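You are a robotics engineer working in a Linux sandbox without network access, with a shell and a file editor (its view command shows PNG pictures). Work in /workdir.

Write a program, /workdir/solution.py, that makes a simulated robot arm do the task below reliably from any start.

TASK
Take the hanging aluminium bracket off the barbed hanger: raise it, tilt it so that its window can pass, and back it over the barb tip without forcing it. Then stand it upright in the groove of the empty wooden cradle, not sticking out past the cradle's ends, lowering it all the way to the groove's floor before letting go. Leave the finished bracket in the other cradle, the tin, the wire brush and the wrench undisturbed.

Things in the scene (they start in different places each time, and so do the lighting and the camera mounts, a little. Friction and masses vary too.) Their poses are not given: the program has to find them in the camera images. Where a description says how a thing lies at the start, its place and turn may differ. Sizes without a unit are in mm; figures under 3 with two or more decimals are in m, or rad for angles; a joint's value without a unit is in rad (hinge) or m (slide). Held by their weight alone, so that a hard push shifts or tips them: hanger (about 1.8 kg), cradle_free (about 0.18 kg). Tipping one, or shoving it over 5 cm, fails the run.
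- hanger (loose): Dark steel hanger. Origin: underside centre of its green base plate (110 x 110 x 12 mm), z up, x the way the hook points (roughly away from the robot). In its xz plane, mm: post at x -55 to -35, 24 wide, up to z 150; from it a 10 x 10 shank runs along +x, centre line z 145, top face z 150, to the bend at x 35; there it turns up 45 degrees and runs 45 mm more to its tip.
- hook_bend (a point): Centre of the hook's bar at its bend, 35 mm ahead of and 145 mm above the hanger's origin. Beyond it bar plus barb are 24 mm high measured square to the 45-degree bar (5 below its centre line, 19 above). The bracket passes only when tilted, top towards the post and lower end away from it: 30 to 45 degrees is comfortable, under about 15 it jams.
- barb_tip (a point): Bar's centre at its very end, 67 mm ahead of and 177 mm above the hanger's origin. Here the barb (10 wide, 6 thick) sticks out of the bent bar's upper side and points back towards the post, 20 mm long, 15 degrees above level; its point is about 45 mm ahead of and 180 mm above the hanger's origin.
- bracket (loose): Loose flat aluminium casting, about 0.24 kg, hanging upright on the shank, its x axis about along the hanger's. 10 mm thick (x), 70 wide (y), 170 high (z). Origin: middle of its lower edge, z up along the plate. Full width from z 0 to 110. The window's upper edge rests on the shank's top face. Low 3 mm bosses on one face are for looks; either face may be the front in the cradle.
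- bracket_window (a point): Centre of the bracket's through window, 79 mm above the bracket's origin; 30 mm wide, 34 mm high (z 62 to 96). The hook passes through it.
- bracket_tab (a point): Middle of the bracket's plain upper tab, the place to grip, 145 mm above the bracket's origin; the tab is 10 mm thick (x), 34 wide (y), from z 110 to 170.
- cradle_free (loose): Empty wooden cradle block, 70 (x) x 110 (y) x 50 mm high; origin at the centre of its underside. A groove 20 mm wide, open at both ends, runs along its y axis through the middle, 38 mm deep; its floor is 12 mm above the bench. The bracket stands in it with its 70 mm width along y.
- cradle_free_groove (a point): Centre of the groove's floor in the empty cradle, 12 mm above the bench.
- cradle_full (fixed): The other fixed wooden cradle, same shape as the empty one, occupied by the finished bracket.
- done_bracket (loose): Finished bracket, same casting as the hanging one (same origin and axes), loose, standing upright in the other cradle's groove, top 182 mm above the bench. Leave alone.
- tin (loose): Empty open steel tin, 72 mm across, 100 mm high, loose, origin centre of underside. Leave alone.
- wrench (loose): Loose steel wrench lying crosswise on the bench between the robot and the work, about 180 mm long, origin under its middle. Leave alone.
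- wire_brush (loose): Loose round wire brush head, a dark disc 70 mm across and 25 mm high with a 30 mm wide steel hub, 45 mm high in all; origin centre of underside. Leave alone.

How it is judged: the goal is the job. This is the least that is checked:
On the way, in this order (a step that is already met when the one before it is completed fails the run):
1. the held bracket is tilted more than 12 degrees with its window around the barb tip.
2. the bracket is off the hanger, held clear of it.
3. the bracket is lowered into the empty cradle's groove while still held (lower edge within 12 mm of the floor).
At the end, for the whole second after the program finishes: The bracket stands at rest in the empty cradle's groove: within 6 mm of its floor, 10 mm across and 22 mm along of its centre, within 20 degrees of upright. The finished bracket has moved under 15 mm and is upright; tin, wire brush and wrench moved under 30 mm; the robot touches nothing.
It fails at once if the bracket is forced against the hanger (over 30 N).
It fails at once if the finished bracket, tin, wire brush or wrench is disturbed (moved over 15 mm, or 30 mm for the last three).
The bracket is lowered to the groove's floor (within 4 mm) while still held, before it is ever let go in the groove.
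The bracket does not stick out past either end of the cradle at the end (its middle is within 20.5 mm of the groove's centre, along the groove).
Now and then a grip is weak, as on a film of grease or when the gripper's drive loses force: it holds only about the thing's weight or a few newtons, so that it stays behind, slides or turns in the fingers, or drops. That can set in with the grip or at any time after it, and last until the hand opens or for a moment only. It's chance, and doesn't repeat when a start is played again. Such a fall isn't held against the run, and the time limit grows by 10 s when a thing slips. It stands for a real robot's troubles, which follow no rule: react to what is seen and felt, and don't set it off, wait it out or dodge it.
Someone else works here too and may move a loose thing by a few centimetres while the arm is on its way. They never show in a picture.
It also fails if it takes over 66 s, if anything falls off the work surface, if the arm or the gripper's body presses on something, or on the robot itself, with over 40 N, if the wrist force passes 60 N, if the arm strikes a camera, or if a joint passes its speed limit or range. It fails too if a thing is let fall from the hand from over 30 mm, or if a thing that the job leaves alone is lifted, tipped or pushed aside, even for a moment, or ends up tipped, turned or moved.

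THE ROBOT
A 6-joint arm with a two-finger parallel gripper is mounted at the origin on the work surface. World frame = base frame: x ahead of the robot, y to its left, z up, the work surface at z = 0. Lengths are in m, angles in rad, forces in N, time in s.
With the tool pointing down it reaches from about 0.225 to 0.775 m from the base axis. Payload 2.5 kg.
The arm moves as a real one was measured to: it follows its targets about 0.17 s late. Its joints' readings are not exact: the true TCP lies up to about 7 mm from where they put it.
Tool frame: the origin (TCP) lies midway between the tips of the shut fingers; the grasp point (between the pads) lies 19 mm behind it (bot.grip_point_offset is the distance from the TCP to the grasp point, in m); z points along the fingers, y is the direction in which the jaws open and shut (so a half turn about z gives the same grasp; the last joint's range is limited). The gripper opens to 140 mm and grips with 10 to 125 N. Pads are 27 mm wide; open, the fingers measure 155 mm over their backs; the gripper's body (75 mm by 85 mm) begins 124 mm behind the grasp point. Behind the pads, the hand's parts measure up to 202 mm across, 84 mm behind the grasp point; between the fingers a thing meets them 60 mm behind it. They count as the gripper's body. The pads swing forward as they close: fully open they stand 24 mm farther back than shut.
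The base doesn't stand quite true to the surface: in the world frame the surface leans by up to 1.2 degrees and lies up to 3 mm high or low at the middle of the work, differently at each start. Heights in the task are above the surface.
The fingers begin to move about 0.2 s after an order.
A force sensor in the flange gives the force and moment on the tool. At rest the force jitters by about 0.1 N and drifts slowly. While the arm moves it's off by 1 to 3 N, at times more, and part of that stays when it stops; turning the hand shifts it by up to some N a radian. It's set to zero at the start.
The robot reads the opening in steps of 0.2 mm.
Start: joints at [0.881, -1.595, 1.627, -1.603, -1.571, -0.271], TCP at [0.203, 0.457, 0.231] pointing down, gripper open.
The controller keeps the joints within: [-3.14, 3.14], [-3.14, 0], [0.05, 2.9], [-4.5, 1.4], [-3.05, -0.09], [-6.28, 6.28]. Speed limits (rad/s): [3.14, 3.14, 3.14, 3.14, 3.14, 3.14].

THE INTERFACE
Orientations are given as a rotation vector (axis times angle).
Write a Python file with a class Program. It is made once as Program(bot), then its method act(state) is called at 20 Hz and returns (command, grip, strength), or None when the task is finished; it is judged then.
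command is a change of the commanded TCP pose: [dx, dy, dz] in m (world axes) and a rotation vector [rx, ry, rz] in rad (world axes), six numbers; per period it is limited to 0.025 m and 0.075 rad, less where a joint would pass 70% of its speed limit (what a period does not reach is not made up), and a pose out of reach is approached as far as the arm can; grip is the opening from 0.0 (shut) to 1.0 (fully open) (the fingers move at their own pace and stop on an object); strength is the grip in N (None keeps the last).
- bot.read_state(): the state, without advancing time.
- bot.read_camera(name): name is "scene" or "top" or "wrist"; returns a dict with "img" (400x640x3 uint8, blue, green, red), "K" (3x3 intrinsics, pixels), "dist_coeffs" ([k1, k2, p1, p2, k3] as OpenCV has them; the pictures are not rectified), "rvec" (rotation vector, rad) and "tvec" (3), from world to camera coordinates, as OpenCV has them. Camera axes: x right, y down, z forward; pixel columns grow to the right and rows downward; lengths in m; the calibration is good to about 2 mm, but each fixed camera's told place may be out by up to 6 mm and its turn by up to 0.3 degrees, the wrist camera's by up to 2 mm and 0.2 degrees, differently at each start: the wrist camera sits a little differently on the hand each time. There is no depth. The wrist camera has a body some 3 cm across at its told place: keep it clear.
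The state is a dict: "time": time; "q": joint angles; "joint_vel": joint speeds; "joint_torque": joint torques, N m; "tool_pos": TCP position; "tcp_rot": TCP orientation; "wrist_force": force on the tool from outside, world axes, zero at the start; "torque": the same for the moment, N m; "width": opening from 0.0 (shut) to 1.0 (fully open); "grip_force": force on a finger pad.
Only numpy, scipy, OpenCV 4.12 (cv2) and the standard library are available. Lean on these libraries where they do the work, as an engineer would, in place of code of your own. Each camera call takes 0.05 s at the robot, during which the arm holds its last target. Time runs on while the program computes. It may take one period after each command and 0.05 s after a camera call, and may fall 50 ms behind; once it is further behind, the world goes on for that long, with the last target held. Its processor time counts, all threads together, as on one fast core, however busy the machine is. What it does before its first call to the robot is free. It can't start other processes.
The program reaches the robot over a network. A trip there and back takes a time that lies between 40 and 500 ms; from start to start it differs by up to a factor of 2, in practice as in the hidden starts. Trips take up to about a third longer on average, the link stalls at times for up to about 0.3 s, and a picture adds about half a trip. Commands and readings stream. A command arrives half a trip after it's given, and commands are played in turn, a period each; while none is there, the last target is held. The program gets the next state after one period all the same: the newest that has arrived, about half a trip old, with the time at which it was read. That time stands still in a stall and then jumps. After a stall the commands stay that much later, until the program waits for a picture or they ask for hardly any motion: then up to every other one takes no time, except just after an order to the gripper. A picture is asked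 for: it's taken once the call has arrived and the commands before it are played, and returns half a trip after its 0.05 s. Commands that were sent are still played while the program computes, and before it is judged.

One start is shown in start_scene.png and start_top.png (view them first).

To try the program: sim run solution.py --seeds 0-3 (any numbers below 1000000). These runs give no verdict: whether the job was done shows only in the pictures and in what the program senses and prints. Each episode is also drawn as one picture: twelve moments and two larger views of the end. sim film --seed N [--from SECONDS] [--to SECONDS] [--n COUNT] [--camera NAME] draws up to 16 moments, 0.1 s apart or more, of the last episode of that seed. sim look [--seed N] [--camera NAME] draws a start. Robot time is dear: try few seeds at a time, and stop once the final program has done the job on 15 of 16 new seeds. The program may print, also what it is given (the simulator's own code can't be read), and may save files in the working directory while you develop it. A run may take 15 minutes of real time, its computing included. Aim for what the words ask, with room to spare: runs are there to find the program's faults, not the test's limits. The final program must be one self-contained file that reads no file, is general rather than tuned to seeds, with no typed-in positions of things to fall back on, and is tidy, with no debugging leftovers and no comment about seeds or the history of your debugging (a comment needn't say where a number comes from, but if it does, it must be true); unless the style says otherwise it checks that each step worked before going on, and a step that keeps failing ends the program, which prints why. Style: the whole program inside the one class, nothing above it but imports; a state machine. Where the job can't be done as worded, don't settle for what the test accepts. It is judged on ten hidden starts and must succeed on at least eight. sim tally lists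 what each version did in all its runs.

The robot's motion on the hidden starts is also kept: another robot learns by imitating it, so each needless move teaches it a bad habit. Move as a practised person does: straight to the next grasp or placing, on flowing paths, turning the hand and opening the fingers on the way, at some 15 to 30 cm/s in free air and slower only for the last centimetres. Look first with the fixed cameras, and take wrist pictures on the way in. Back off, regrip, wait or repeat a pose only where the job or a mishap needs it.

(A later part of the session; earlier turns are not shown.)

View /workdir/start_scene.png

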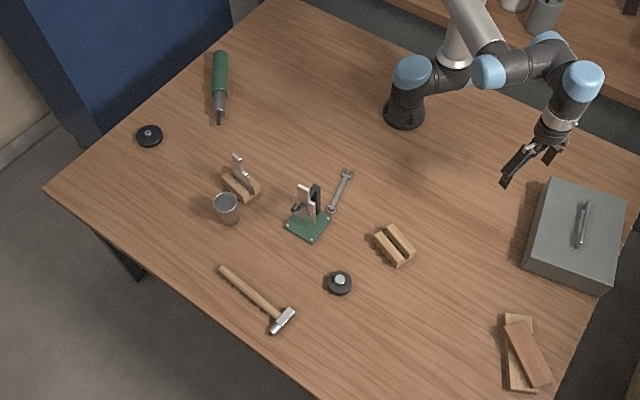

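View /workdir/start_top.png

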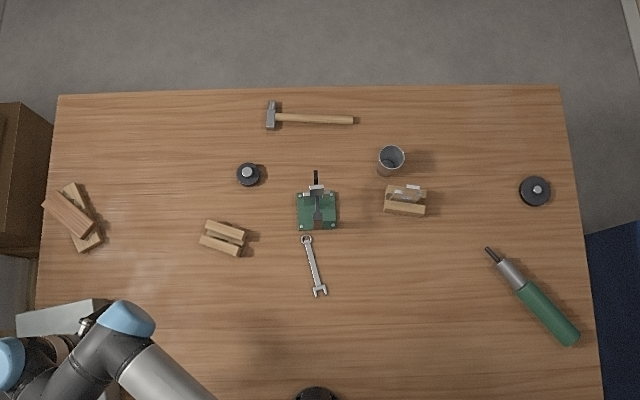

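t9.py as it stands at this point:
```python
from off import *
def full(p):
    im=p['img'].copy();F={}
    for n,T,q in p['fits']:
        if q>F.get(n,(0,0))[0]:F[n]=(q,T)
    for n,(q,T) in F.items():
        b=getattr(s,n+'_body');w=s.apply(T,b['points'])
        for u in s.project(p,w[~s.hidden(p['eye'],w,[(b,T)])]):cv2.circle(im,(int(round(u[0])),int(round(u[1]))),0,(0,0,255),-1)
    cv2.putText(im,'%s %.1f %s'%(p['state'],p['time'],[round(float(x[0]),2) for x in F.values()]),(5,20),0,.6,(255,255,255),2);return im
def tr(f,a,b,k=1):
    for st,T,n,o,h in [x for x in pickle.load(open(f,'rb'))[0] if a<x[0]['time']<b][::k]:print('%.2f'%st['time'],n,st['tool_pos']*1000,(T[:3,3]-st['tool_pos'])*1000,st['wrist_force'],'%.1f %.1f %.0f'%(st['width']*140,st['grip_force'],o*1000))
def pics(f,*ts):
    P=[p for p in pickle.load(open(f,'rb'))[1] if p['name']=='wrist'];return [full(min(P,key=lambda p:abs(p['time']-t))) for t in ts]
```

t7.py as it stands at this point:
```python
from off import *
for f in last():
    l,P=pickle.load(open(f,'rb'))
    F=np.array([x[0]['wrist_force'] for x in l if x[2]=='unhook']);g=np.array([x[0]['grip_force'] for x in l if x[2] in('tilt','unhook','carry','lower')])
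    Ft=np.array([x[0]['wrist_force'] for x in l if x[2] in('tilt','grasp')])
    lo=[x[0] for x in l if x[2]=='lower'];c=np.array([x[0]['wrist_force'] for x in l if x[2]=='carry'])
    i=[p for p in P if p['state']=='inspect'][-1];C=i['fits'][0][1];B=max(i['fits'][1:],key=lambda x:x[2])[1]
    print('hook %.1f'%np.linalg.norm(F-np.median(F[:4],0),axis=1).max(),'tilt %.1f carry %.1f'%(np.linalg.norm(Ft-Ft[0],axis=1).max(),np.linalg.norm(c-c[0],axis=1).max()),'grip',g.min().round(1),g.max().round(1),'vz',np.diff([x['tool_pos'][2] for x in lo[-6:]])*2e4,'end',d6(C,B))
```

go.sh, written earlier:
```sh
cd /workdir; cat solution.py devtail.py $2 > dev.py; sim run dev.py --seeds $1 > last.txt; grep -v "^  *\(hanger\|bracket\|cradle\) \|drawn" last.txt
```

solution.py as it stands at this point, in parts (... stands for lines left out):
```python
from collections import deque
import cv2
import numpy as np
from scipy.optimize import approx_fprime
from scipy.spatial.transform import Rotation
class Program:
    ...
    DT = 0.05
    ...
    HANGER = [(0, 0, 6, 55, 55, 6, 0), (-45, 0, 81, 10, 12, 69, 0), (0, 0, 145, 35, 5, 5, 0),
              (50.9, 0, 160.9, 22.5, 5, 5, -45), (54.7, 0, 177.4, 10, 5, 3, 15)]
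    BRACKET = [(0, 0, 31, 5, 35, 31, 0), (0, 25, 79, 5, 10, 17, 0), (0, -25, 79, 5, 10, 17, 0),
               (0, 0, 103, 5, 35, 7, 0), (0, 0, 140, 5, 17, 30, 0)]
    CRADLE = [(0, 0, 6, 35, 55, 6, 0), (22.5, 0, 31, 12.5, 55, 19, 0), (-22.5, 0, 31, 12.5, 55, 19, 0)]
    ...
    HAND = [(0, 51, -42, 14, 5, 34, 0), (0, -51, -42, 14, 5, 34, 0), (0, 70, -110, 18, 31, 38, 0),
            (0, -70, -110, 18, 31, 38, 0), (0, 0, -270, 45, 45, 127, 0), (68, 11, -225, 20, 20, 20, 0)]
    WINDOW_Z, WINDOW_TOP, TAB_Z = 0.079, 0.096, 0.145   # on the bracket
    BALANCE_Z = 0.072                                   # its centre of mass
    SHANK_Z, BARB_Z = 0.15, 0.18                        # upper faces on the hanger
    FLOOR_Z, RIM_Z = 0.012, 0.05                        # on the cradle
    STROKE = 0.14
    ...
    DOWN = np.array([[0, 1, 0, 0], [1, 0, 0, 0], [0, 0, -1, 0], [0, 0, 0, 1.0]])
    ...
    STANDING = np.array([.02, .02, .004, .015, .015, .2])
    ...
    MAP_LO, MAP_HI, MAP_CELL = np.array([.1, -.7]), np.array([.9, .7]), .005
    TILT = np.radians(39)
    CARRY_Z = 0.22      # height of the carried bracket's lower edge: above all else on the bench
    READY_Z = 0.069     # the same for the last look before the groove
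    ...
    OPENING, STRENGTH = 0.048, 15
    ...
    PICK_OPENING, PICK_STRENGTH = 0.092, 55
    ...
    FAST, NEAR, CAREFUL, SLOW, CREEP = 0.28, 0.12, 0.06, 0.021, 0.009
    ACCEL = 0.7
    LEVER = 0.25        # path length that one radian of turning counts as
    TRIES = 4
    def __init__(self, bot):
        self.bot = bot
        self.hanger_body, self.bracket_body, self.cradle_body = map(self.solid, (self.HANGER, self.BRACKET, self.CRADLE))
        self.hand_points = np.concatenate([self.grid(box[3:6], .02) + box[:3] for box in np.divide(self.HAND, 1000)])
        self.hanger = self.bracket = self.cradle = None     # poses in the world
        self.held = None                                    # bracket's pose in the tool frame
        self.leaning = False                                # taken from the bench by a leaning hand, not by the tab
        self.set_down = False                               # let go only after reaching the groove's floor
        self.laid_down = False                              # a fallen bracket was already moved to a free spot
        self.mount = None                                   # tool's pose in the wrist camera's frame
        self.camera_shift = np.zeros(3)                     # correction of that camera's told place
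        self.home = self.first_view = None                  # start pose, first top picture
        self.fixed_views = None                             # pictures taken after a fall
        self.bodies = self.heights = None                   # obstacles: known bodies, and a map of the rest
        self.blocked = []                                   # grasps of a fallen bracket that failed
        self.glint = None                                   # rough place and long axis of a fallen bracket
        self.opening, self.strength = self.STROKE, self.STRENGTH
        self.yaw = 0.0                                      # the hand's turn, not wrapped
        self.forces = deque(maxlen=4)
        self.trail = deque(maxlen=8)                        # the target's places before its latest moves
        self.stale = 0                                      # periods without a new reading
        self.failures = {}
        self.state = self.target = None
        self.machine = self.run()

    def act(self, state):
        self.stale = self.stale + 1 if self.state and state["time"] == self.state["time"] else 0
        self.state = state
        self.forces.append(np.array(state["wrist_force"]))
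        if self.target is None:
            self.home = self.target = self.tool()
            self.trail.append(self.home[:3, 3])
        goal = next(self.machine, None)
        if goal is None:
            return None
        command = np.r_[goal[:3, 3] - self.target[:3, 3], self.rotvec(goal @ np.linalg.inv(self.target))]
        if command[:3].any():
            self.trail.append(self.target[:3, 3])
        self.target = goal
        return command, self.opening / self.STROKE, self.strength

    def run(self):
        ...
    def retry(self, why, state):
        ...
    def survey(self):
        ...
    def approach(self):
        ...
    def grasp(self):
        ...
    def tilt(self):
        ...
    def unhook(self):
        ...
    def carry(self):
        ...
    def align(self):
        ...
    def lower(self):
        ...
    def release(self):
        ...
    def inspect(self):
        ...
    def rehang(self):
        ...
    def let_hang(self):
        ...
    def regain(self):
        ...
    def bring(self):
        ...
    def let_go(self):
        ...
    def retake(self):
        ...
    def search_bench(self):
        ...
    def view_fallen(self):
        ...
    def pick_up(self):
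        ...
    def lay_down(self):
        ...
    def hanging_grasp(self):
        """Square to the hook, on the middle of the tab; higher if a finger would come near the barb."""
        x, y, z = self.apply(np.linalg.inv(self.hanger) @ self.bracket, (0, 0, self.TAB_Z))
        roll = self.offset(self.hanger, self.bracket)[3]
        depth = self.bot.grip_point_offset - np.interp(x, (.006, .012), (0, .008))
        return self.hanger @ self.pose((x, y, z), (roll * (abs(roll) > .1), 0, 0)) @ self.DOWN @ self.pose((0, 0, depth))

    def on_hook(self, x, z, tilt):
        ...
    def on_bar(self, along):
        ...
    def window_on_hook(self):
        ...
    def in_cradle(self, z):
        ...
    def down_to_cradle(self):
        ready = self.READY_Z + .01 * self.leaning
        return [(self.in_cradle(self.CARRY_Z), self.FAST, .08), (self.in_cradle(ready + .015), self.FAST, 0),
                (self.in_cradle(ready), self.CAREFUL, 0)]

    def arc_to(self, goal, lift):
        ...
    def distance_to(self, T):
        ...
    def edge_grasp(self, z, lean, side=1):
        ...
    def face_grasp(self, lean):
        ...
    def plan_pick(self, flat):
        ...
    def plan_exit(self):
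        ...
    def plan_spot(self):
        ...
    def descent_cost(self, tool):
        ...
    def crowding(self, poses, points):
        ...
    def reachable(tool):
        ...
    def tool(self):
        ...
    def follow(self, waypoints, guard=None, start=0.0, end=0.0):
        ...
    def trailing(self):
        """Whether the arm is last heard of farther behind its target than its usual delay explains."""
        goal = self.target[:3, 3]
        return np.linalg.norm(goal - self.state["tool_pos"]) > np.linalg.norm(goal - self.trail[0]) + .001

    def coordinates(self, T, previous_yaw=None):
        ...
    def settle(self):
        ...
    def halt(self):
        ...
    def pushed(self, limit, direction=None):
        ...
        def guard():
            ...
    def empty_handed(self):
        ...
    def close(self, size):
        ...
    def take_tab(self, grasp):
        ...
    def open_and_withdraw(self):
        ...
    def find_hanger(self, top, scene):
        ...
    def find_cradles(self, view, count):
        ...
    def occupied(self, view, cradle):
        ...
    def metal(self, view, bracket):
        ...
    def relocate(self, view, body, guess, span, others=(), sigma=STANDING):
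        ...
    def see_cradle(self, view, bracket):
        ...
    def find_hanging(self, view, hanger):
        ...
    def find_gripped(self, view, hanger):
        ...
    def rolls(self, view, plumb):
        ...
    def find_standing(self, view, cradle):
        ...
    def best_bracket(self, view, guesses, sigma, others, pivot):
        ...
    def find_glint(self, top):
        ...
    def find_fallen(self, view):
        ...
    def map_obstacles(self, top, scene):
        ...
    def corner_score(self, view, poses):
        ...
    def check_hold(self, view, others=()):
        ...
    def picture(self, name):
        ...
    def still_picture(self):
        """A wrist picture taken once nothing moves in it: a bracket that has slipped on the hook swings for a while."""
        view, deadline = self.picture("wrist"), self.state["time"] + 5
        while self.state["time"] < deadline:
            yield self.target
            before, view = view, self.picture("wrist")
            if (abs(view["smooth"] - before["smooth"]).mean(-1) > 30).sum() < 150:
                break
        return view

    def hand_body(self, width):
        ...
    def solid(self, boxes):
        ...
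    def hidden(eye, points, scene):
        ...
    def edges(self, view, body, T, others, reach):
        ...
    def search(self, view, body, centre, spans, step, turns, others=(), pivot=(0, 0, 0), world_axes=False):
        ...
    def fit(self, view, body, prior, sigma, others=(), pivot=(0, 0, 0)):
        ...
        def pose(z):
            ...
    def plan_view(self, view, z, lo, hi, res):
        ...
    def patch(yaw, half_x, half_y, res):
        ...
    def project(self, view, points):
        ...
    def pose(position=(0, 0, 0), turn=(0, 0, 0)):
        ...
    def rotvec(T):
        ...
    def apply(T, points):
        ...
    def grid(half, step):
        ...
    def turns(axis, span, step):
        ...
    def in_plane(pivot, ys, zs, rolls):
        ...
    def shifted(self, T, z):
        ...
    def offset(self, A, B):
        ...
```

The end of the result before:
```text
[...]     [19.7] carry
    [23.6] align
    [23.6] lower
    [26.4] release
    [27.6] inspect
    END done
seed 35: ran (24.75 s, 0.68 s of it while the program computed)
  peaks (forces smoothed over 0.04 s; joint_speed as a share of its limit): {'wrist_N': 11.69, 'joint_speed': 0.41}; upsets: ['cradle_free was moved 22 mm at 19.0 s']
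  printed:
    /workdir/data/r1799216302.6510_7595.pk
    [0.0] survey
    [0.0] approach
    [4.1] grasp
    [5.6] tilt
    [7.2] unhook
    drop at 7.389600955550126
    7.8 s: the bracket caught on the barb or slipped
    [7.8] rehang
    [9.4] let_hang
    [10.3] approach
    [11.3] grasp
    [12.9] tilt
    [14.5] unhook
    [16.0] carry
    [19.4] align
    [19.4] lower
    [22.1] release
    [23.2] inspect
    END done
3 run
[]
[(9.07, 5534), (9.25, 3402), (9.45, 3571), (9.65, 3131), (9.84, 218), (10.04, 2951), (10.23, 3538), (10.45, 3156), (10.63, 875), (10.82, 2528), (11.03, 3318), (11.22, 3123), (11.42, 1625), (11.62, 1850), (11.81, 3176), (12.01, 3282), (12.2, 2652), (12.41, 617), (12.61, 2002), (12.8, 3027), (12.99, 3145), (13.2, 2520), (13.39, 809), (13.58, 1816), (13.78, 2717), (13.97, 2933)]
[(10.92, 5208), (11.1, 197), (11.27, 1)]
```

```bash
cd /workdir && sed -n '/seed 33/,/END/p' last.txt | cut -c1-150 | sed -n 4,40p; python3 -c "
from t9 import *
tr(last()[0],10.3,15.3)"
```

```text
    /workdir/data/r1799216302.6510_3139.pk
    [0.0] survey
    [0.0] approach
          hanger [5.9, -2.0, -3.9, -0.2, -0.0, -0.1] 0.73
          bracket [3.8, -1.4, -3.7, -0.3, 0.1, 0.7] 0.9
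    [4.1] grasp
          hanger [0.1, 0.7, 3.0, -0.0, -0.8, 0.2] 0.79
          bracket [-0.6, 0.9, 2.6, 0.1, -0.1, -0.7] 0.75
    [5.6] tilt
          bracket [0.1, 0.6, 0.2, 0.2, 0.0, -0.0] 0.65
    [7.3] unhook
    drop at 7.610064883438593
    [8.6] carry
    [11.3] align
          bracket [0.0, 0.4, -27.9, 0.3, 0.0, -0.0] 0.64
          cradle [23.8, 2.5, 0.0, -0.4, 0.4, 0.3] 0.88
    [11.3] lower
          bracket [-1.6, 1.0, 1.2, 0.3, 0.1, 0.0] 0.4
          cradle [-0.5, 0.1, -0.9, 0.0, -0.0, -0.4] 0.83
    12.1 s: the bracket did not reach the middle of the groove's floor
    [12.1] align
          bracket [-0.6, -0.3, 1.2, -0.1, 0.1, 0.0] 0.56
          cradle [0.5, 0.2, 2.2, 0.0, 0.0, -0.1] 0.83
    [12.1] lower
          bracket [-0.6, 0.5, 1.1, 0.2, 0.1, 0.0] 0.61
          cradle [0.0, -0.0, -1.3, -0.0, 0.0, 0.0] 0.77
    [15.0] release
    [16.2] inspect
          cradle [-0.1, -0.2, -0.8, -0.0, -0.0, -0.0] 0.87
          bracket [53.9, 271.5, -37.3, 0.3, -1.7, 4.9] 0.68
          bracket [57.4, 270.8, -36.6, -0.1, 1.3, 1.4] 0.44
          bracket [57.7, 271.6, -36.5, 0.1, -2.9, 8.1] 0.62
          bracket [56.2, 267.0, -37.5, -0.4, 5.9, 4.3] 0.39
          bracket [63.2, 272.8, -34.1, 0.7, -9.1, 5.1] 0.33
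          bracket [49.9, 268.4, -36.9, -0.3, 9.0, 4.9] 0.35
          bracket [60.6, 274.2, -35.7, 0.8, -11.6, 0.6] 0.3
          bracket [46.2, 278.7, -35.5, -0.8, 16.4, 3.9] 0.22
10.32 carry [598.28 -84.08 344.3 ] [-14.83  74.53  -9.71] [-0.79 -0.98 -3.27] 9.2 15.7 0
10.37 carry [595.74 -70.79 344.34] [-14.06  70.62 -16.63] [-0.71 -0.13 -3.65] 9.2 15.7 0
10.42 carry [593.24 -57.56 343.96] [-12.94  64.75 -24.71] [-0.76 -0.22 -2.68] 9.2 15.7 0
10.47 carry [590.75 -44.44 342.7 ] [-11.47  57.11 -33.76] [-0.66 -0.61 -2.25] 9.2 15.7 0
10.52 carry [588.33 -31.75 340.08] [ -9.7   48.07 -43.55] [-1.27  0.25 -2.14] 9.2 15.7 0
10.57 carry [586.17 -20.11 336.08] [ -7.79  38.04 -53.28] [-0.28  0.04 -1.2 ] 9.2 15.7 0
10.61 carry [584.51 -11.46 331.52] [ -6.1   29.54 -62.58] [-0.06 -0.13 -0.44] 9.2 15.7 0
10.67 carry [582.59  -1.31 323.19] [ -4.12  19.41 -67.85] [ 0.15  1.01 -1.69] 9.2 15.7 0
10.72 carry [581.35   5.47 314.18] [ -2.84  12.64 -70.89] [ 0.82  0.9  -1.54] 9.2 15.7 0
10.76 carry [580.61   9.73 305.33] [ -2.06   8.39 -72.39] [ 0.18  0.49 -0.92] 9.2 15.7 0
10.82 carry [579.93  13.68 291.43] [ -1.34   4.46 -67.11] [-0.43  0.62 -1.58] 9.2 15.7 0
10.86 carry [579.63  15.35 280.82] [ -1.01   2.8  -63.38] [ 0.17 -0.3  -1.83] 9.2 15.7 0
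10.92 carry [579.34  16.68 265.88] [ -0.71   1.47 -53.62] [-0.58  0.2  -2.26] 9.2 15.7 0
10.96 carry [579.18  17.23 255.71] [ -0.54   0.93 -47.02] [ 0.04  0.77 -2.8 ] 9.2 15.7 0
11.01 carry [579.01  17.62 244.51] [ -0.35   0.54 -38.8 ] [-0.72  0.26 -3.25] 9.2 15.7 0
11.06 carry [578.85  17.85 234.66] [ -0.18   0.32 -31.92] [ 0.02 -0.24 -3.51] 9.2 15.7 0
11.12 carry [578.7   18.02 225.11] [ -0.02   0.16 -25.34] [-1.01 -0.95 -3.62] 9.2 15.7 0
11.17 carry [578.6   18.1  218.64] [  0.09   0.08 -21.81] [-0.82 -0.15 -3.34] 9.2 15.7 0
11.21 carry [578.57  18.13 214.28] [  0.13   0.05 -19.36] [-0.98 -0.59 -2.65] 9.2 15.7 0
11.27 lower [578.56  18.16 209.33] [  1.49   0.31 -13.05] [-0.17 -1.25 -2.29] 9.2 15.7 0
11.49 lower [581.14  18.56 201.57] [-0.  0.  0.] [-2.4   5.93 53.3 ] 9.2 25.6 0
11.54 lower [581.27  18.53 201.09] [-0.14  0.03  1.35] [-2.36  5.75 54.19] 9.2 26.5 0
11.82 lower [581.14  18.67 201.85] [-0.   -0.11  3.16] [-2.59  1.06  8.71] 9.2 20.4 0
11.87 lower [581.14  18.58 201.86] [-0.   -0.02  7.45] [-1.94 -0.32  6.73] 9.2 19.2 0
11.91 lower [581.14  18.57 201.9 ] [-0.   -0.   12.98] [-1.72 -0.29  4.23] 9.2 18.4 0
11.97 lower [581.01  18.52 202.  ] [ 0.13  0.04 17.19] [-1.47 -0.53 -0.67] 9.2 16.8 0
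12.02 lower [580.94  18.59 202.68] [ 0.2  -0.03 19.09] [-0.51 -0.03 -3.02] 9.2 16.2 0
12.07 lower [580.87  18.62 204.53] [ 0.27 -0.06 18.1 ] [-0.82 -0.2  -3.84] 9.2 16.2 0
12.12 lower [580.89  18.61 207.69] [ 2.07  0.38 14.83] [-0.76 -0.72 -2.83] 9.2 16.2 0
12.34 lower [581.16  18.56 220.65] [5.26 1.23 1.66] [-0.42 -1.06 -2.41] 9.2 16.2 0
12.39 lower [581.11  18.57 221.44] [10.38  2.4   0.54] [-0.76 -0.34 -2.33] 9.2 16.2 0
12.44 lower [581.17  18.59 221.88] [15.81  3.66 -0.25] [-0.83 -0.75 -2.82] 9.2 16.2 0
12.48 lower [581.63  18.71 222.1 ] [19.44  4.49 -0.73] [-0.85 -0.88 -2.45] 9.2 16.2 0
12.54 lower [583.3   19.1  222.13] [19.95  4.6  -2.07] [-1.01 -0.87 -2.69] 9.2 16.2 0
12.58 lower [585.35  19.57 222.16] [18.29  4.21 -5.01] [-1.01 -0.66 -2.3 ] 9.2 16.2 0
12.64 lower [589.47  20.48 222.05] [14.16  3.28 -7.89] [-1.17 -0.39 -2.27] 9.2 16.2 0
12.69 lower [593.49  21.4  221.8 ] [ 10.13   2.35 -10.53] [-0.8  -1.   -2.46] 9.2 16.2 0
12.74 lower [597.12  22.22 221.18] [  6.5    1.51 -11.51] [-0.13  0.03 -2.19] 9.2 16.3 0
12.79 lower [599.84  22.84 219.88] [  3.78   0.89 -11.26] [-0.08 -0.22 -1.72] 9.2 16.3 0
12.83 lower [601.23  23.19 218.25] [  2.38   0.53 -10.68] [ 0.5   0.14 -1.92] 9.2 16.3 0
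12.89 lower [602.37  23.5  215.57] [ 1.24  0.21 -9.04] [-0.23 -0.05 -1.91] 9.2 16.2 0
12.93 lower [602.79  23.6  213.61] [ 0.81  0.1  -8.12] [ 0.06 -0.37 -2.31] 9.2 16.2 0
12.98 lower [603.08  23.69 211.63] [ 0.52  0.02 -7.19] [-0.18 -0.   -2.14] 9.2 16.2 0
13.03 lower [603.23  23.73 210.28] [ 0.37 -0.03 -6.89] [-0.2  -0.42 -2.29] 9.2 16.2 0
13.09 lower [603.37  23.73 208.49] [ 0.23 -0.04 -6.14] [-0.37 -0.88 -2.12] 9.2 16.2 0
13.13 lower [603.43  23.73 207.5 ] [ 0.16 -0.05 -6.2 ] [-0.23 -0.94 -2.32] 9.2 16.2 0
13.19 lower [603.46  23.73 206.18] [ 0.13 -0.05 -5.92] [-0.06 -0.41 -1.64] 9.2 16.2 0
13.24 lower [603.48  23.72 205.09] [ 0.11 -0.05 -5.88] [-0.89 -0.97 -2.6 ] 9.2 16.2 0
13.29 lower [603.48  23.72 204.02] [ 0.1  -0.06 -5.85] [-0.45 -0.63 -2.07] 9.2 16.2 0
13.34 lower [603.49  23.71 202.97] [ 0.09 -0.06 -5.85] [-0.45 -0.65 -1.84] 9.2 16.2 0
13.39 lower [603.49  23.71 201.91] [ 0.09 -0.06 -5.9 ] [-0.46 -0.94 -2.06] 9.2 16.2 0
13.44 lower [603.49  23.71 200.86] [ 0.08 -0.07 -6.94] [-0.23 -0.33 -2.01] 9.2 16.2 0
13.47 lower [603.49  23.7  200.17] [ 0.07 -0.08 -9.24] [-0.25 -0.42 -1.94] 9.2 16.2 0
13.54 lower [603.48  23.68 198.76] [  0.07  -0.07 -10.82] [-0.8  -0.64 -2.16] 9.2 16.2 0
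13.59 lower [603.48  23.67 197.67] [  0.07  -0.09 -12.72] [-0.5  -1.14 -1.9 ] 9.2 16.2 0
13.64 lower [603.51  23.67 196.34] [  0.03  -0.1  -14.38] [-0.36 -0.26 -2.11] 9.2 16.2 0
13.69 lower [603.51  23.64 194.5 ] [  0.02  -0.09 -15.52] [-0.15 -0.22 -2.29] 9.2 16.2 0
13.73 lower [603.53  23.62 192.63] [ -0.01  -0.09 -16.64] [-0.61 -0.71 -2.02] 9.2 16.2 0
13.78 lower [603.51  23.61 190.52] [ -0.    -0.09 -17.4 ] [-0.07 -0.6  -1.68] 9.2 16.2 0
13.83 lower [603.49  23.62 187.32] [  0.01  -0.11 -15.63] [-0.32 -0.33 -2.  ] 9.2 16.2 0
13.88 lower [603.48  23.59 184.92] [  0.03  -0.08 -13.74] [-0.27 -0.25 -2.1 ] 9.2 16.2 0
13.94 lower [603.46  23.58 181.03] [  0.04  -0.08 -10.3 ] [-0.54 -0.11 -2.13] 9.2 16.2 0
13.99 lower [603.44  23.56 178.15] [ 0.06 -0.06 -7.87] [-0.56 -0.28 -2.09] 9.2 16.2 0
14.03 lower [603.38  23.56 175.98] [ 0.12 -0.07 -6.14] [-0.4  -0.34 -2.43] 9.2 16.2 0
14.09 lower [603.33  23.55 173.69] [ 0.17 -0.06 -4.3 ] [-0.93 -0.24 -2.37] 9.2 16.2 0
14.14 lower [603.36  23.54 172.4 ] [ 0.14 -0.05 -3.46] [-0.73 -0.16 -2.08] 9.2 16.2 0
14.19 lower [603.35  23.54 171.45] [ 0.15 -0.05 -2.96] [ 0.2  -0.38 -2.  ] 9.2 16.2 0
14.23 lower [603.35  23.54 170.84] [ 0.15 -0.06 -2.79] [-0.11 -0.46 -2.15] 9.2 16.2 0
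14.28 lower [603.36  23.52 170.22] [ 0.14 -0.04 -2.63] [-0.12 -1.1  -2.17] 9.2 16.2 0
14.34 lower [603.37  23.53 169.62] [ 0.12 -0.05 -2.47] [-0.37 -0.88 -1.75] 9.2 16.2 0
14.38 lower [603.38  23.52 169.22] [ 0.11 -0.04 -2.51] [ 0.   -0.24 -1.92] 9.2 16.2 0
14.44 lower [603.37  23.52 168.66] [ 0.11 -0.04 -2.4 ] [-0.6  -0.48 -2.23] 9.2 16.2 0
14.48 lower [603.37  23.51 168.27] [ 0.11 -0.04 -2.46] [-0.31 -0.8  -1.92] 9.2 16.2 0
14.54 lower [603.38  23.51 167.73] [ 0.11 -0.04 -2.37] [-0.15 -0.4  -2.2 ] 9.2 16.2 0
14.59 lower [603.36  23.51 167.28] [ 0.12 -0.04 -2.37] [-0.46 -0.37 -1.88] 9.2 16.2 0
14.63 lower [603.36  23.5  166.9 ] [ 0.12 -0.04 -2.44] [-0.15 -0.4  -2.28] 9.2 16.2 0
14.69 lower [603.37  23.51 166.39] [ 0.11 -0.05 -2.38] [-0.05 -0.36 -2.02] 9.2 16.2 0
14.74 lower [603.37  23.49 165.93] [ 0.11 -0.04 -2.37] [-0.33 -0.26 -2.18] 9.2 16.2 0
14.78 lower [603.36  23.5  165.58] [ 0.12 -0.05 -2.46] [-0.21 -0.   -1.94] 9.2 16.2 0
14.83 lower [603.36  23.5  165.11] [ 0.12 -0.05 -2.45] [-0.46 -0.32 -2.21] 9.2 16.2 0
14.89 lower [603.36  23.5  164.59] [ 0.12 -0.05 -2.37] [-0.38 -0.41 -2.08] 9.2 16.2 0
14.94 lower [603.36  23.49 164.14] [ 0.12 -0.04 -2.36] [ 0.01 -0.62 -2.05] 9.2 16.2 0
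14.99 lower [603.49  23.4  163.87] [ 0. -0.  0.] [-0.6  -1.33  3.48] 9.2 16.7 0
15.03 release [603.62  23.32 163.78] [-0.13  0.08  0.09] [-1.21 -1.84  6.95] 9.2 17.1 36
```

```bash
cd /workdir && cat > ed.py <<'E'
t=open('solution.py').read()
def r(a,b):
    global t
    assert t.count(a)==1,a
    t=t.replace(a,b)
r("""        goal = self.target[:3, 3]
        return np.linalg.norm(goal - self.state["tool_pos"]) > np.linalg.norm(goal - self.trail[0]) + .001
""","""        return np.linalg.norm(self.target[:3, 3] - self.state["tool_pos"]) > sum(self.strides) + .001
""")
r("        self.trail = deque(maxlen=8)                        # the target's places before its latest moves\n","        self.strides = deque(maxlen=8)                      # lengths of the target's latest moves\n")
r("            self.trail.append(self.home[:3, 3])\n","")
r("            self.trail.append(self.target[:3, 3])\n","            self.strides.append(np.linalg.norm(command[:3]))\n")
r('self.state["time"] + 5','self.state["time"] + 2.5')
r("""        x, y, z = self.apply(np.linalg.inv(self.hanger) @ self.bracket, (0, 0, self.TAB_Z))
""","""        # A pitched bracket may still be swinging: aim between where its tab is and where it would hang.
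        (x, _, _), (_, y, z) = self.apply(np.linalg.inv(self.hanger) @ self.bracket, [(0, 0, .12), (0, 0, self.TAB_Z)])
""")
r("(self.in_cradle(ready + .015), self.FAST, 0)","(self.in_cradle(ready + .02), self.FAST, 0)")
open('solution.py','w').write(t)
E
python3 ed.py; bash go.sh 36-39 | cut -c1-200; python3 t7.py; cat > t17.py <<'E'
from t9 import *
for f in last():
    l,P=pickle.load(open(f,'rb'));print([(round(b[0]['time'],2),b[2][:3]) for a,b in zip(l,l[1:]) if np.array_equal(a[1],b[1]) and b[2] not in('grasp','release')])
E
python3 t17.py
```

```text
seed 36: ran (16.06 s, 0.41 s of it while the program computed)
  peaks (forces smoothed over 0.04 s; joint_speed as a share of its limit): {'wrist_N': 19.37, 'joint_speed': 0.52}
  printed:
    /workdir/data/r1799216376.4967_5979.pk
    [0.0] survey
    [0.0] approach
    [3.4] grasp
    [4.8] tilt
    [6.3] unhook
    [7.6] carry
    [10.6] align
    [10.6] lower
    [13.2] release
    [14.5] inspect
    END done
seed 37: ran (15.01 s, 0.38 s of it while the program computed)
  peaks (forces smoothed over 0.04 s; joint_speed as a share of its limit): {'wrist_N': 9.79, 'joint_speed': 0.54}
  printed:
    /workdir/data/r1799216376.4644_1195.pk
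    [0.0] survey
    [0.0] approach
    [2.5] grasp
    [4.0] tilt
    [5.5] unhook
    [6.7] carry
    [9.5] align
    [9.5] lower
    [12.3] release
    [13.4] inspect
    END done
seed 38: ran (16.26 s, 0.46 s of it while the program computed)
  peaks (forces smoothed over 0.04 s; joint_speed as a share of its limit): {'wrist_N': 11.02, 'joint_speed': 0.57}; upsets: ['cradle_free was moved 34 mm at 10.5 s']
  printed:
    /workdir/data/r1799216376.4497_9700.pk
    [0.0] survey
    [0.0] approach
    [2.9] grasp
    [4.3] tilt
    [5.8] unhook
    [6.9] carry
    [10.9] align
    [10.9] lower
    [13.6] release
    [14.7] inspect
    END done
seed 39: ran (15.73 s, 0.41 s of it while the program computed)
  peaks (forces smoothed over 0.04 s; joint_speed as a share of its limit): {'wrist_N': 9.4, 'joint_speed': 0.54}
  printed:
    /workdir/data/r1799216376.4341_1809.pk
    [0.0] survey
    [0.0] approach
    [3.2] grasp
    [4.6] tilt
    [6.1] unhook
    [7.2] carry
    [10.0] align
    [10.0] lower
    [12.8] release
    [14.0] inspect
    END done
4 run
hook 0.9 tilt 3.6 carry 2.6 grip 18.1 18.9 vz [-9.69 -8.   -8.76 -8.7  -4.32] end [ 1.  -1.1 11.6  0.4 -1.1 -0.8]
hook 1.2 tilt 5.5 carry 5.1 grip 17.6 18.3 vz [-8.35 -9.33 -8.92 -8.81 -4.52] end [-1.2  1.4 11.8 -0.2  1.  -1.3]
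hook 1.1 tilt 3.1 carry 3.7 grip 18.2 19.0 vz [-11.12 -10.28  -9.3   -9.82  -5.73] end [ 0.9  0.3 11.8 -0.2  0.4  0.7]
hook 0.8 tilt 3.5 carry 2.7 grip 18.6 19.2 vz [ -7.81 -10.37  -9.06  -7.09  -5.16] end [ 0.4  1.4 12.6  0.3  0.2 -0.4]
[(14.47, 'ins')]
[(13.43, 'ins')]
[(10.7, 'car'), (14.71, 'ins')]
[(9.72, 'car'), (13.97, 'ins')]
```

```bash
cd /workdir && python3 -m pyflakes solution.py 2>&1 | head; grep -n "print\|dbg\|seed\|open(" solution.py; python3 - <<'E'
import re
t=open('/workdir/solution.py').read()
for n in re.findall(r'def (\w+)\(',t)+re.findall(r'\b([A-Z_]{3,})\b',t):
    if len(re.findall(r'\b'+n+r'\b',t))<2:print('unused',n)
E
sim run solution.py --seeds 100-107 | cut -c1-220
```

```text
106:            print(f"Giving up: {why}, {self.TRIES} times.")
108:        print(f"{self.state['time']:.1f} s: {why}")
354:            print("Giving up: the hand has no room to take the fallen bracket.")
375:            print("Giving up: the fallen bracket is caught on something.")
unused __init__
unused act
seed 100: ran (17.82 s, 0.45 s of it while the program computed)
  peaks (forces smoothed over 0.04 s; joint_speed as a share of its limit): {'wrist_N': 15.59, 'joint_speed': 0.5}
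seed 101: ran (15.01 s, 0.44 s of it while the program computed)
  peaks (forces smoothed over 0.04 s; joint_speed as a share of its limit): {'wrist_N': 9.6, 'joint_speed': 0.55}
seed 102: ran (15.96 s, 0.38 s of it while the program computed)
  peaks (forces smoothed over 0.04 s; joint_speed as a share of its limit): {'wrist_N': 26.72, 'joint_speed': 0.48}; upsets: ['cradle_free was moved 26 mm at 10.2 s']
seed 103: ran (16.5 s, 0.47 s of it while the program computed)
  peaks (forces smoothed over 0.04 s; joint_speed as a share of its limit): {'wrist_N': 11.16, 'joint_speed': 0.38}; upsets: ['cradle_free was moved 18 mm at 10.8 s']
seed 104: ran (15.45 s, 0.32 s of it while the program computed)
  peaks (forces smoothed over 0.04 s; joint_speed as a share of its limit): {'wrist_N': 8.54, 'joint_speed': 0.49}
seed 105: ran (16.97 s, 0.31 s of it while the program computed)
  peaks (forces smoothed over 0.04 s; joint_speed as a share of its limit): {'wrist_N': 9.86, 'joint_speed': 0.54}; upsets: ['cradle_free was moved 29 mm at 11.3 s']
seed 106: ran (17.03 s, 0.41 s of it while the program computed)
  peaks (forces smoothed over 0.04 s; joint_speed as a share of its limit): {'wrist_N': 18.97, 'joint_speed': 0.46}
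seed 107: ran (16.18 s, 0.36 s of it while the program computed)
  peaks (forces smoothed over 0.04 s; joint_speed as a share of its limit): {'wrist_N': 16.47, 'joint_speed': 0.54}
seed 100 drawn, picture: /workdir/pics/film_94_100.png
seed 101 drawn, picture: /workdir/pics/film_94_101.png
seed 102 drawn, picture: /workdir/pics/film_94_102.png
seed 103 drawn, picture: /workdir/pics/film_94_103.png
seed 104 drawn, picture: /workdir/pics/film_94_104.png
seed 105 drawn, picture: /workdir/pics/film_94_105.png
seed 106 drawn, picture: /workdir/pics/film_94_106.png
seed 107 drawn, picture: /workdir/pics/film_94_107.png
8 run
```

```bash
cd /workdir && sim run solution.py --seeds 108-115 | cut -c1-220; python3 - <<'E'
import cv2,glob,numpy as np
for k,rng in enumerate((range(100,108),range(108,116))):
    I=[]
    for n in rng:
        f=sorted(glob.glob(f'/workdir/pics/film_*_{n}.png'))[-1];im=cv2.imread(f)
        b=cv2.resize(im[-450:],None,fx=.75,fy=.75,interpolation=cv2.INTER_AREA);cv2.putText(b,str(n),(5,40),0,.8,(0,255,255),2);I.append(b)
    cv2.imwrite(f'/workdir/end{k}.png',np.vstack([np.hstack(I[i:i+2]) for i in range(0,8,2)]))
E
```

View /workdir/end0.png

View /workdir/end1.png

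```text
seed 108: ran (18.33 s, 0.3 s of it while the program computed)
  peaks (forces smoothed over 0.04 s; joint_speed as a share of its limit): {'wrist_N': 10.32, 'joint_speed': 0.47}; upsets: ['cradle_free was moved 27 mm at 12.4 s']
seed 109: ran (18.13 s, 0.38 s of it while the program computed)
  peaks (forces smoothed over 0.04 s; joint_speed as a share of its limit): {'wrist_N': 11.82, 'joint_speed': 0.45}
seed 110: ran (16.92 s, 0.37 s of it while the program computed)
  peaks (forces smoothed over 0.04 s; joint_speed as a share of its limit): {'wrist_N': 12.03, 'joint_speed': 0.37}
seed 111: ran (18.02 s, 0.32 s of it while the program computed)
  peaks (forces smoothed over 0.04 s; joint_speed as a share of its limit): {'wrist_N': 9.66, 'joint_speed': 0.46}
seed 112: ran (15.62 s, 0.38 s of it while the program computed)
  peaks (forces smoothed over 0.04 s; joint_speed as a share of its limit): {'wrist_N': 9.96, 'joint_speed': 0.57}
seed 113: ran (15.89 s, 0.41 s of it while the program computed)
  peaks (forces smoothed over 0.04 s; joint_speed as a share of its limit): {'wrist_N': 10.64, 'joint_speed': 0.5}
seed 114: ran (15.27 s, 0.32 s of it while the program computed)
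  peaks (forces smoothed over 0.04 s; joint_speed as a share of its limit): {'wrist_N': 10.55, 'joint_speed': 0.47}
seed 115: ran (14.09 s, 0.28 s of it while the program computed)
  peaks (forces smoothed over 0.04 s; joint_speed as a share of its limit): {'wrist_N': 8.5, 'joint_speed': 0.48}
seed 108 drawn, picture: /workdir/pics/film_102_108.png
seed 109 drawn, picture: /workdir/pics/film_102_109.png
seed 110 drawn, picture: /workdir/pics/film_102_110.png
seed 111 drawn, picture: /workdir/pics/film_102_111.png
seed 112 drawn, picture: /workdir/pics/film_102_112.png
seed 113 drawn, picture: /workdir/pics/film_102_113.png
seed 114 drawn, picture: /workdir/pics/film_102_114.png
seed 115 drawn, picture: /workdir/pics/film_102_115.png
8 run
```

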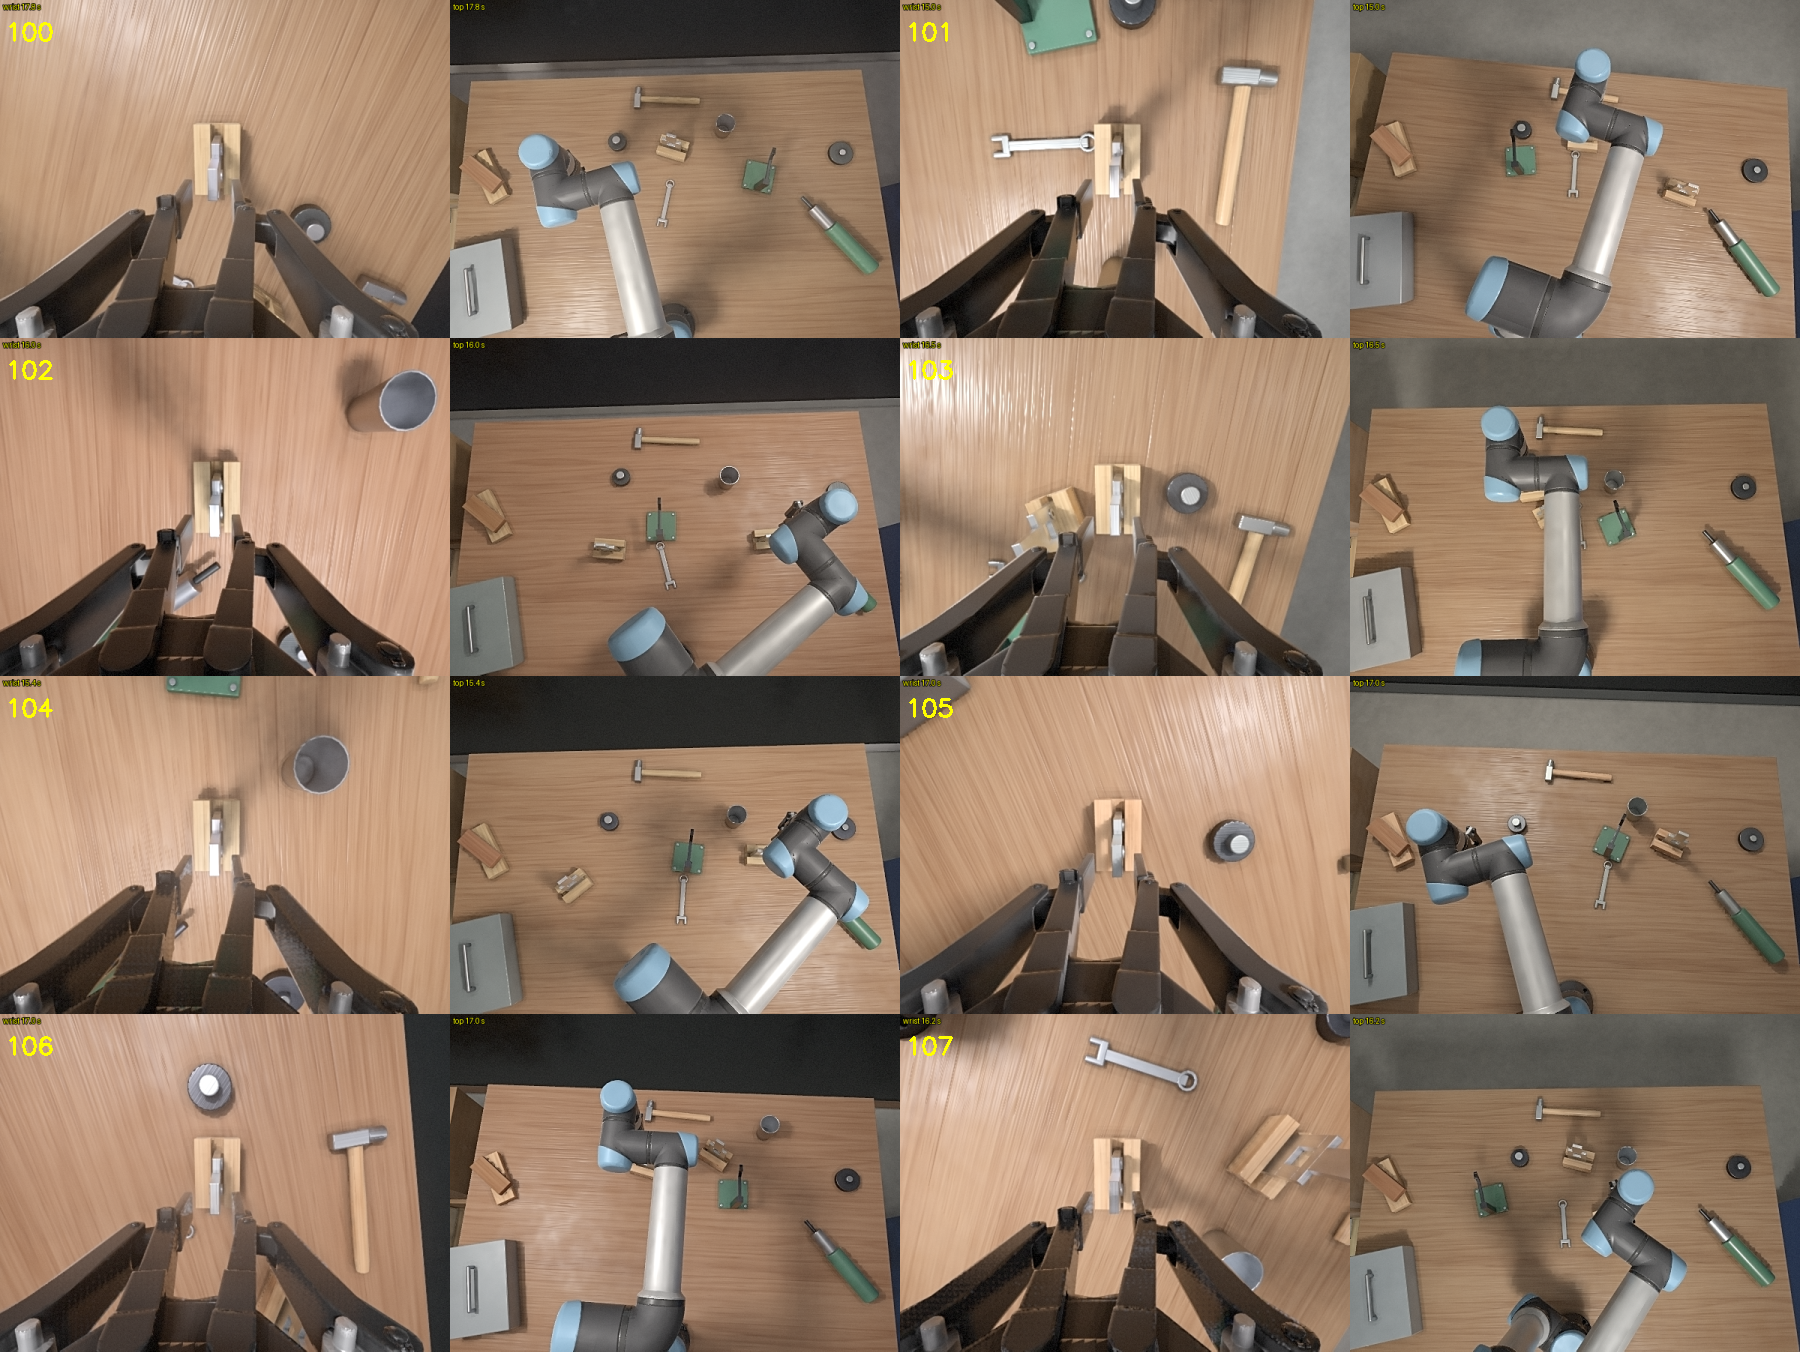

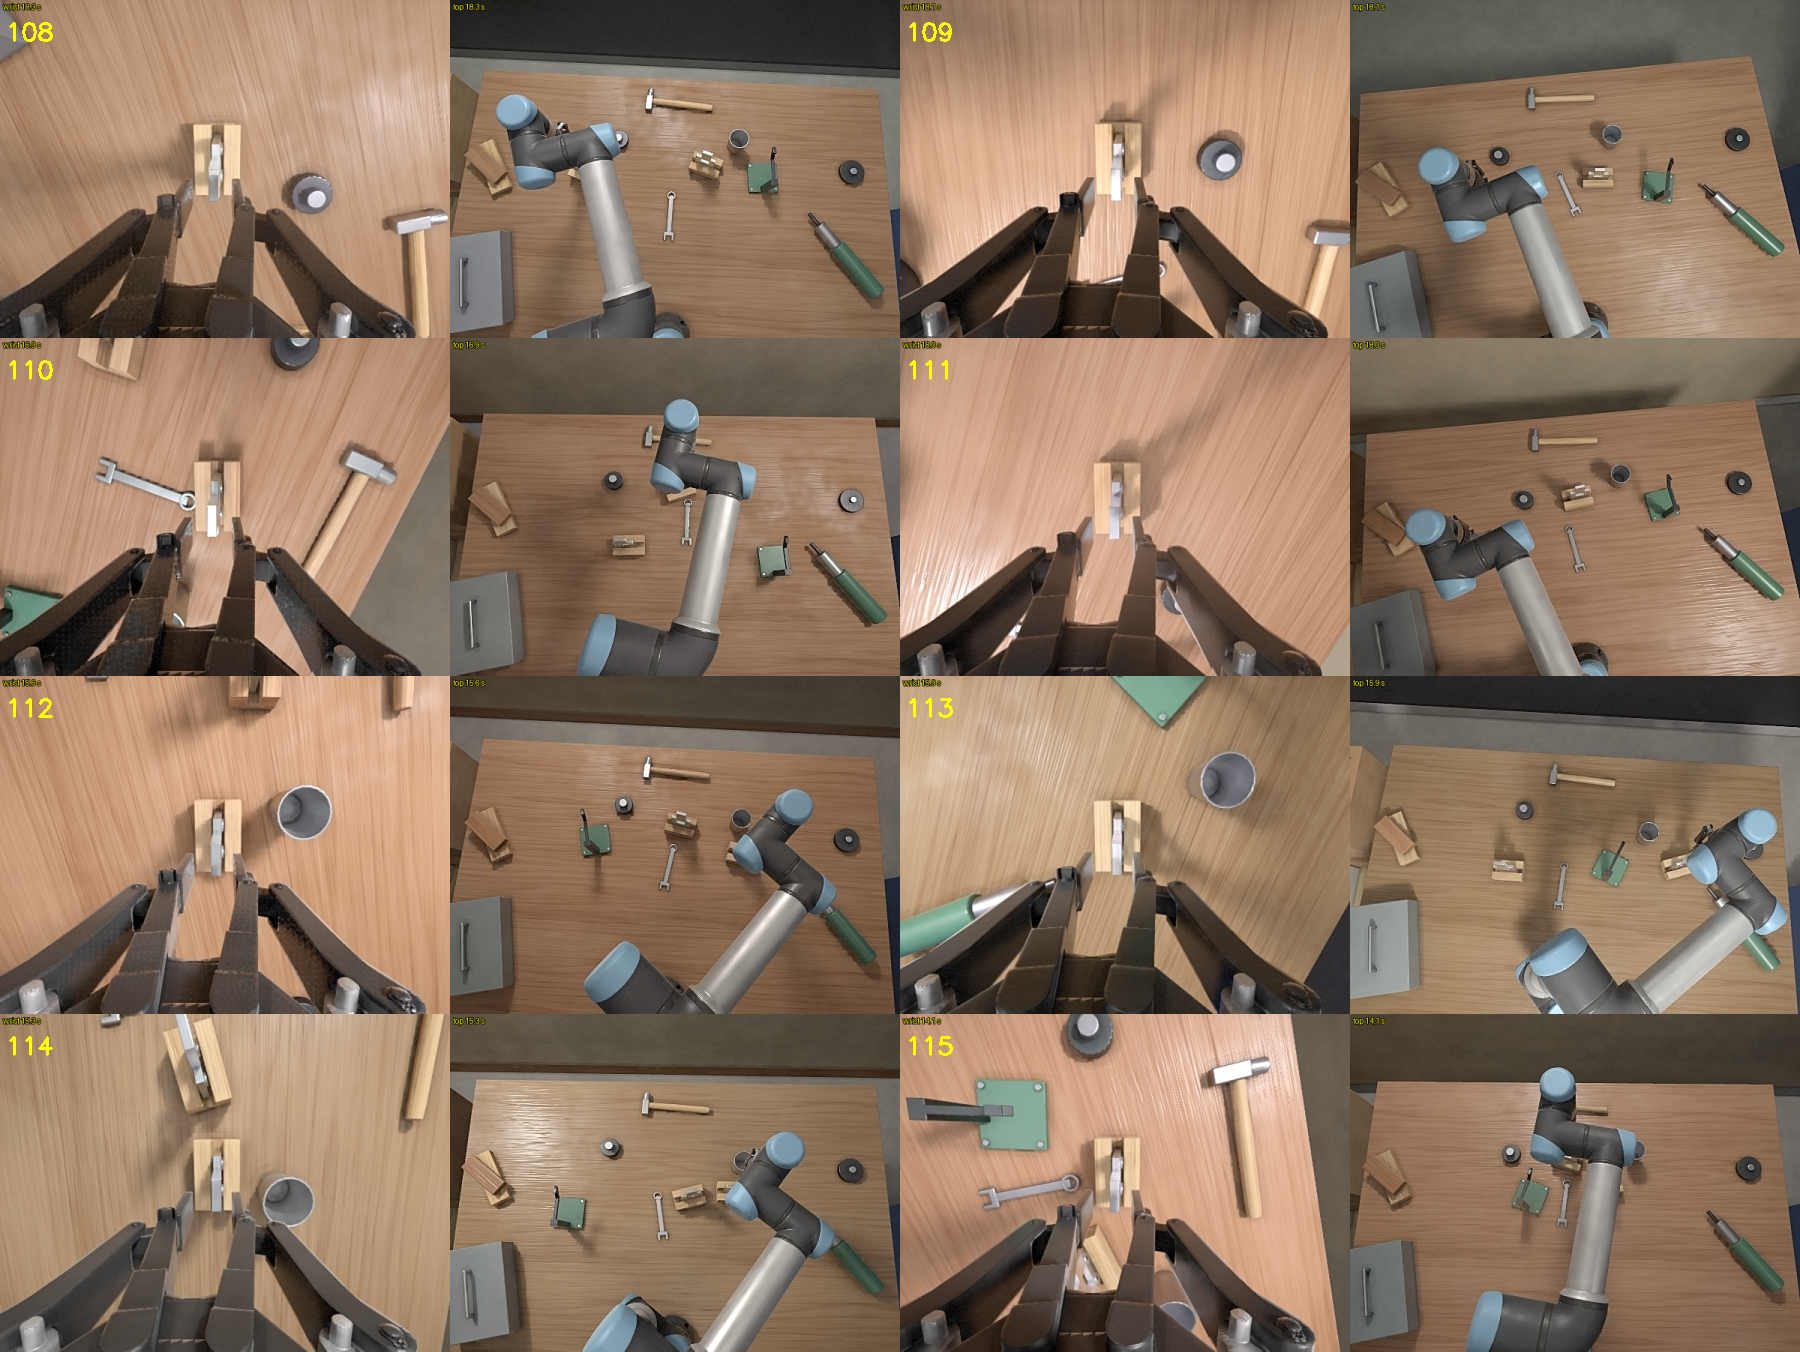

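```bash
cd /workdir && sim tally | tail -14; head -8 solution.py
```

```text
versions 1-9: 55 runs
version 10, dev.py: 6 runs, on seeds 10-15; peak wrist force 55 N, highest fall 167 mm, largest shift of a thing to be left alone 99 mm
version 11, dev.py: 2 runs, on seeds 14-15; peak wrist force 62 N, highest fall 146 mm, largest shift of a thing to be left alone 0 mm
version 12, dev.py: 5 runs, on seeds 22-26; peak wrist force 25 N, highest fall 0 mm, largest shift of a thing to be left alone 3 mm
version 13, dev.py: 3 runs, on seeds 27-29; peak wrist force 64 N, highest fall 4 mm, largest shift of a thing to be left alone 2 mm
version 14, dev.py: 3 runs, on seeds 30-32; peak wrist force 62 N, highest fall 168 mm, largest shift of a thing to be left alone 78 mm
version 15, dev.py: 2 runs, on seeds 28-29; peak wrist force 61 N, highest fall 63 mm, largest shift of a thing to be left alone 0 mm
version 16, dev.py: 1 runs, on seeds 28; peak wrist force 14 N, highest fall 0 mm, largest shift of a thing to be left alone 0 mm
version 17, dev.py: 1 runs, on seeds 28; peak wrist force 10 N, highest fall 0 mm, largest shift of a thing to be left alone 0 mm
version 18, dev.py: 1 runs, on seeds 28; peak wrist force 25 N, highest fall 115 mm, largest shift of a thing to be left alone 0 mm
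version 19, dev.py: 3 runs, on seeds 33-35; peak wrist force 56 N, highest fall 16 mm, largest shift of a thing to be left alone 0 mm
version 20, dev.py: 4 runs, on seeds 36-39; peak wrist force 19 N, highest fall 0 mm, largest shift of a thing to be left alone 0 mm
version 21, solution.py as it stands: 16 runs, on seeds 100-115; peak wrist force 27 N, highest fall 0 mm, largest shift of a thing to be left alone 0 mm
from collections import deque

import cv2
import numpy as np
from scipy.optimize import approx_fprime
from scipy.spatial.transform import Rotation
```

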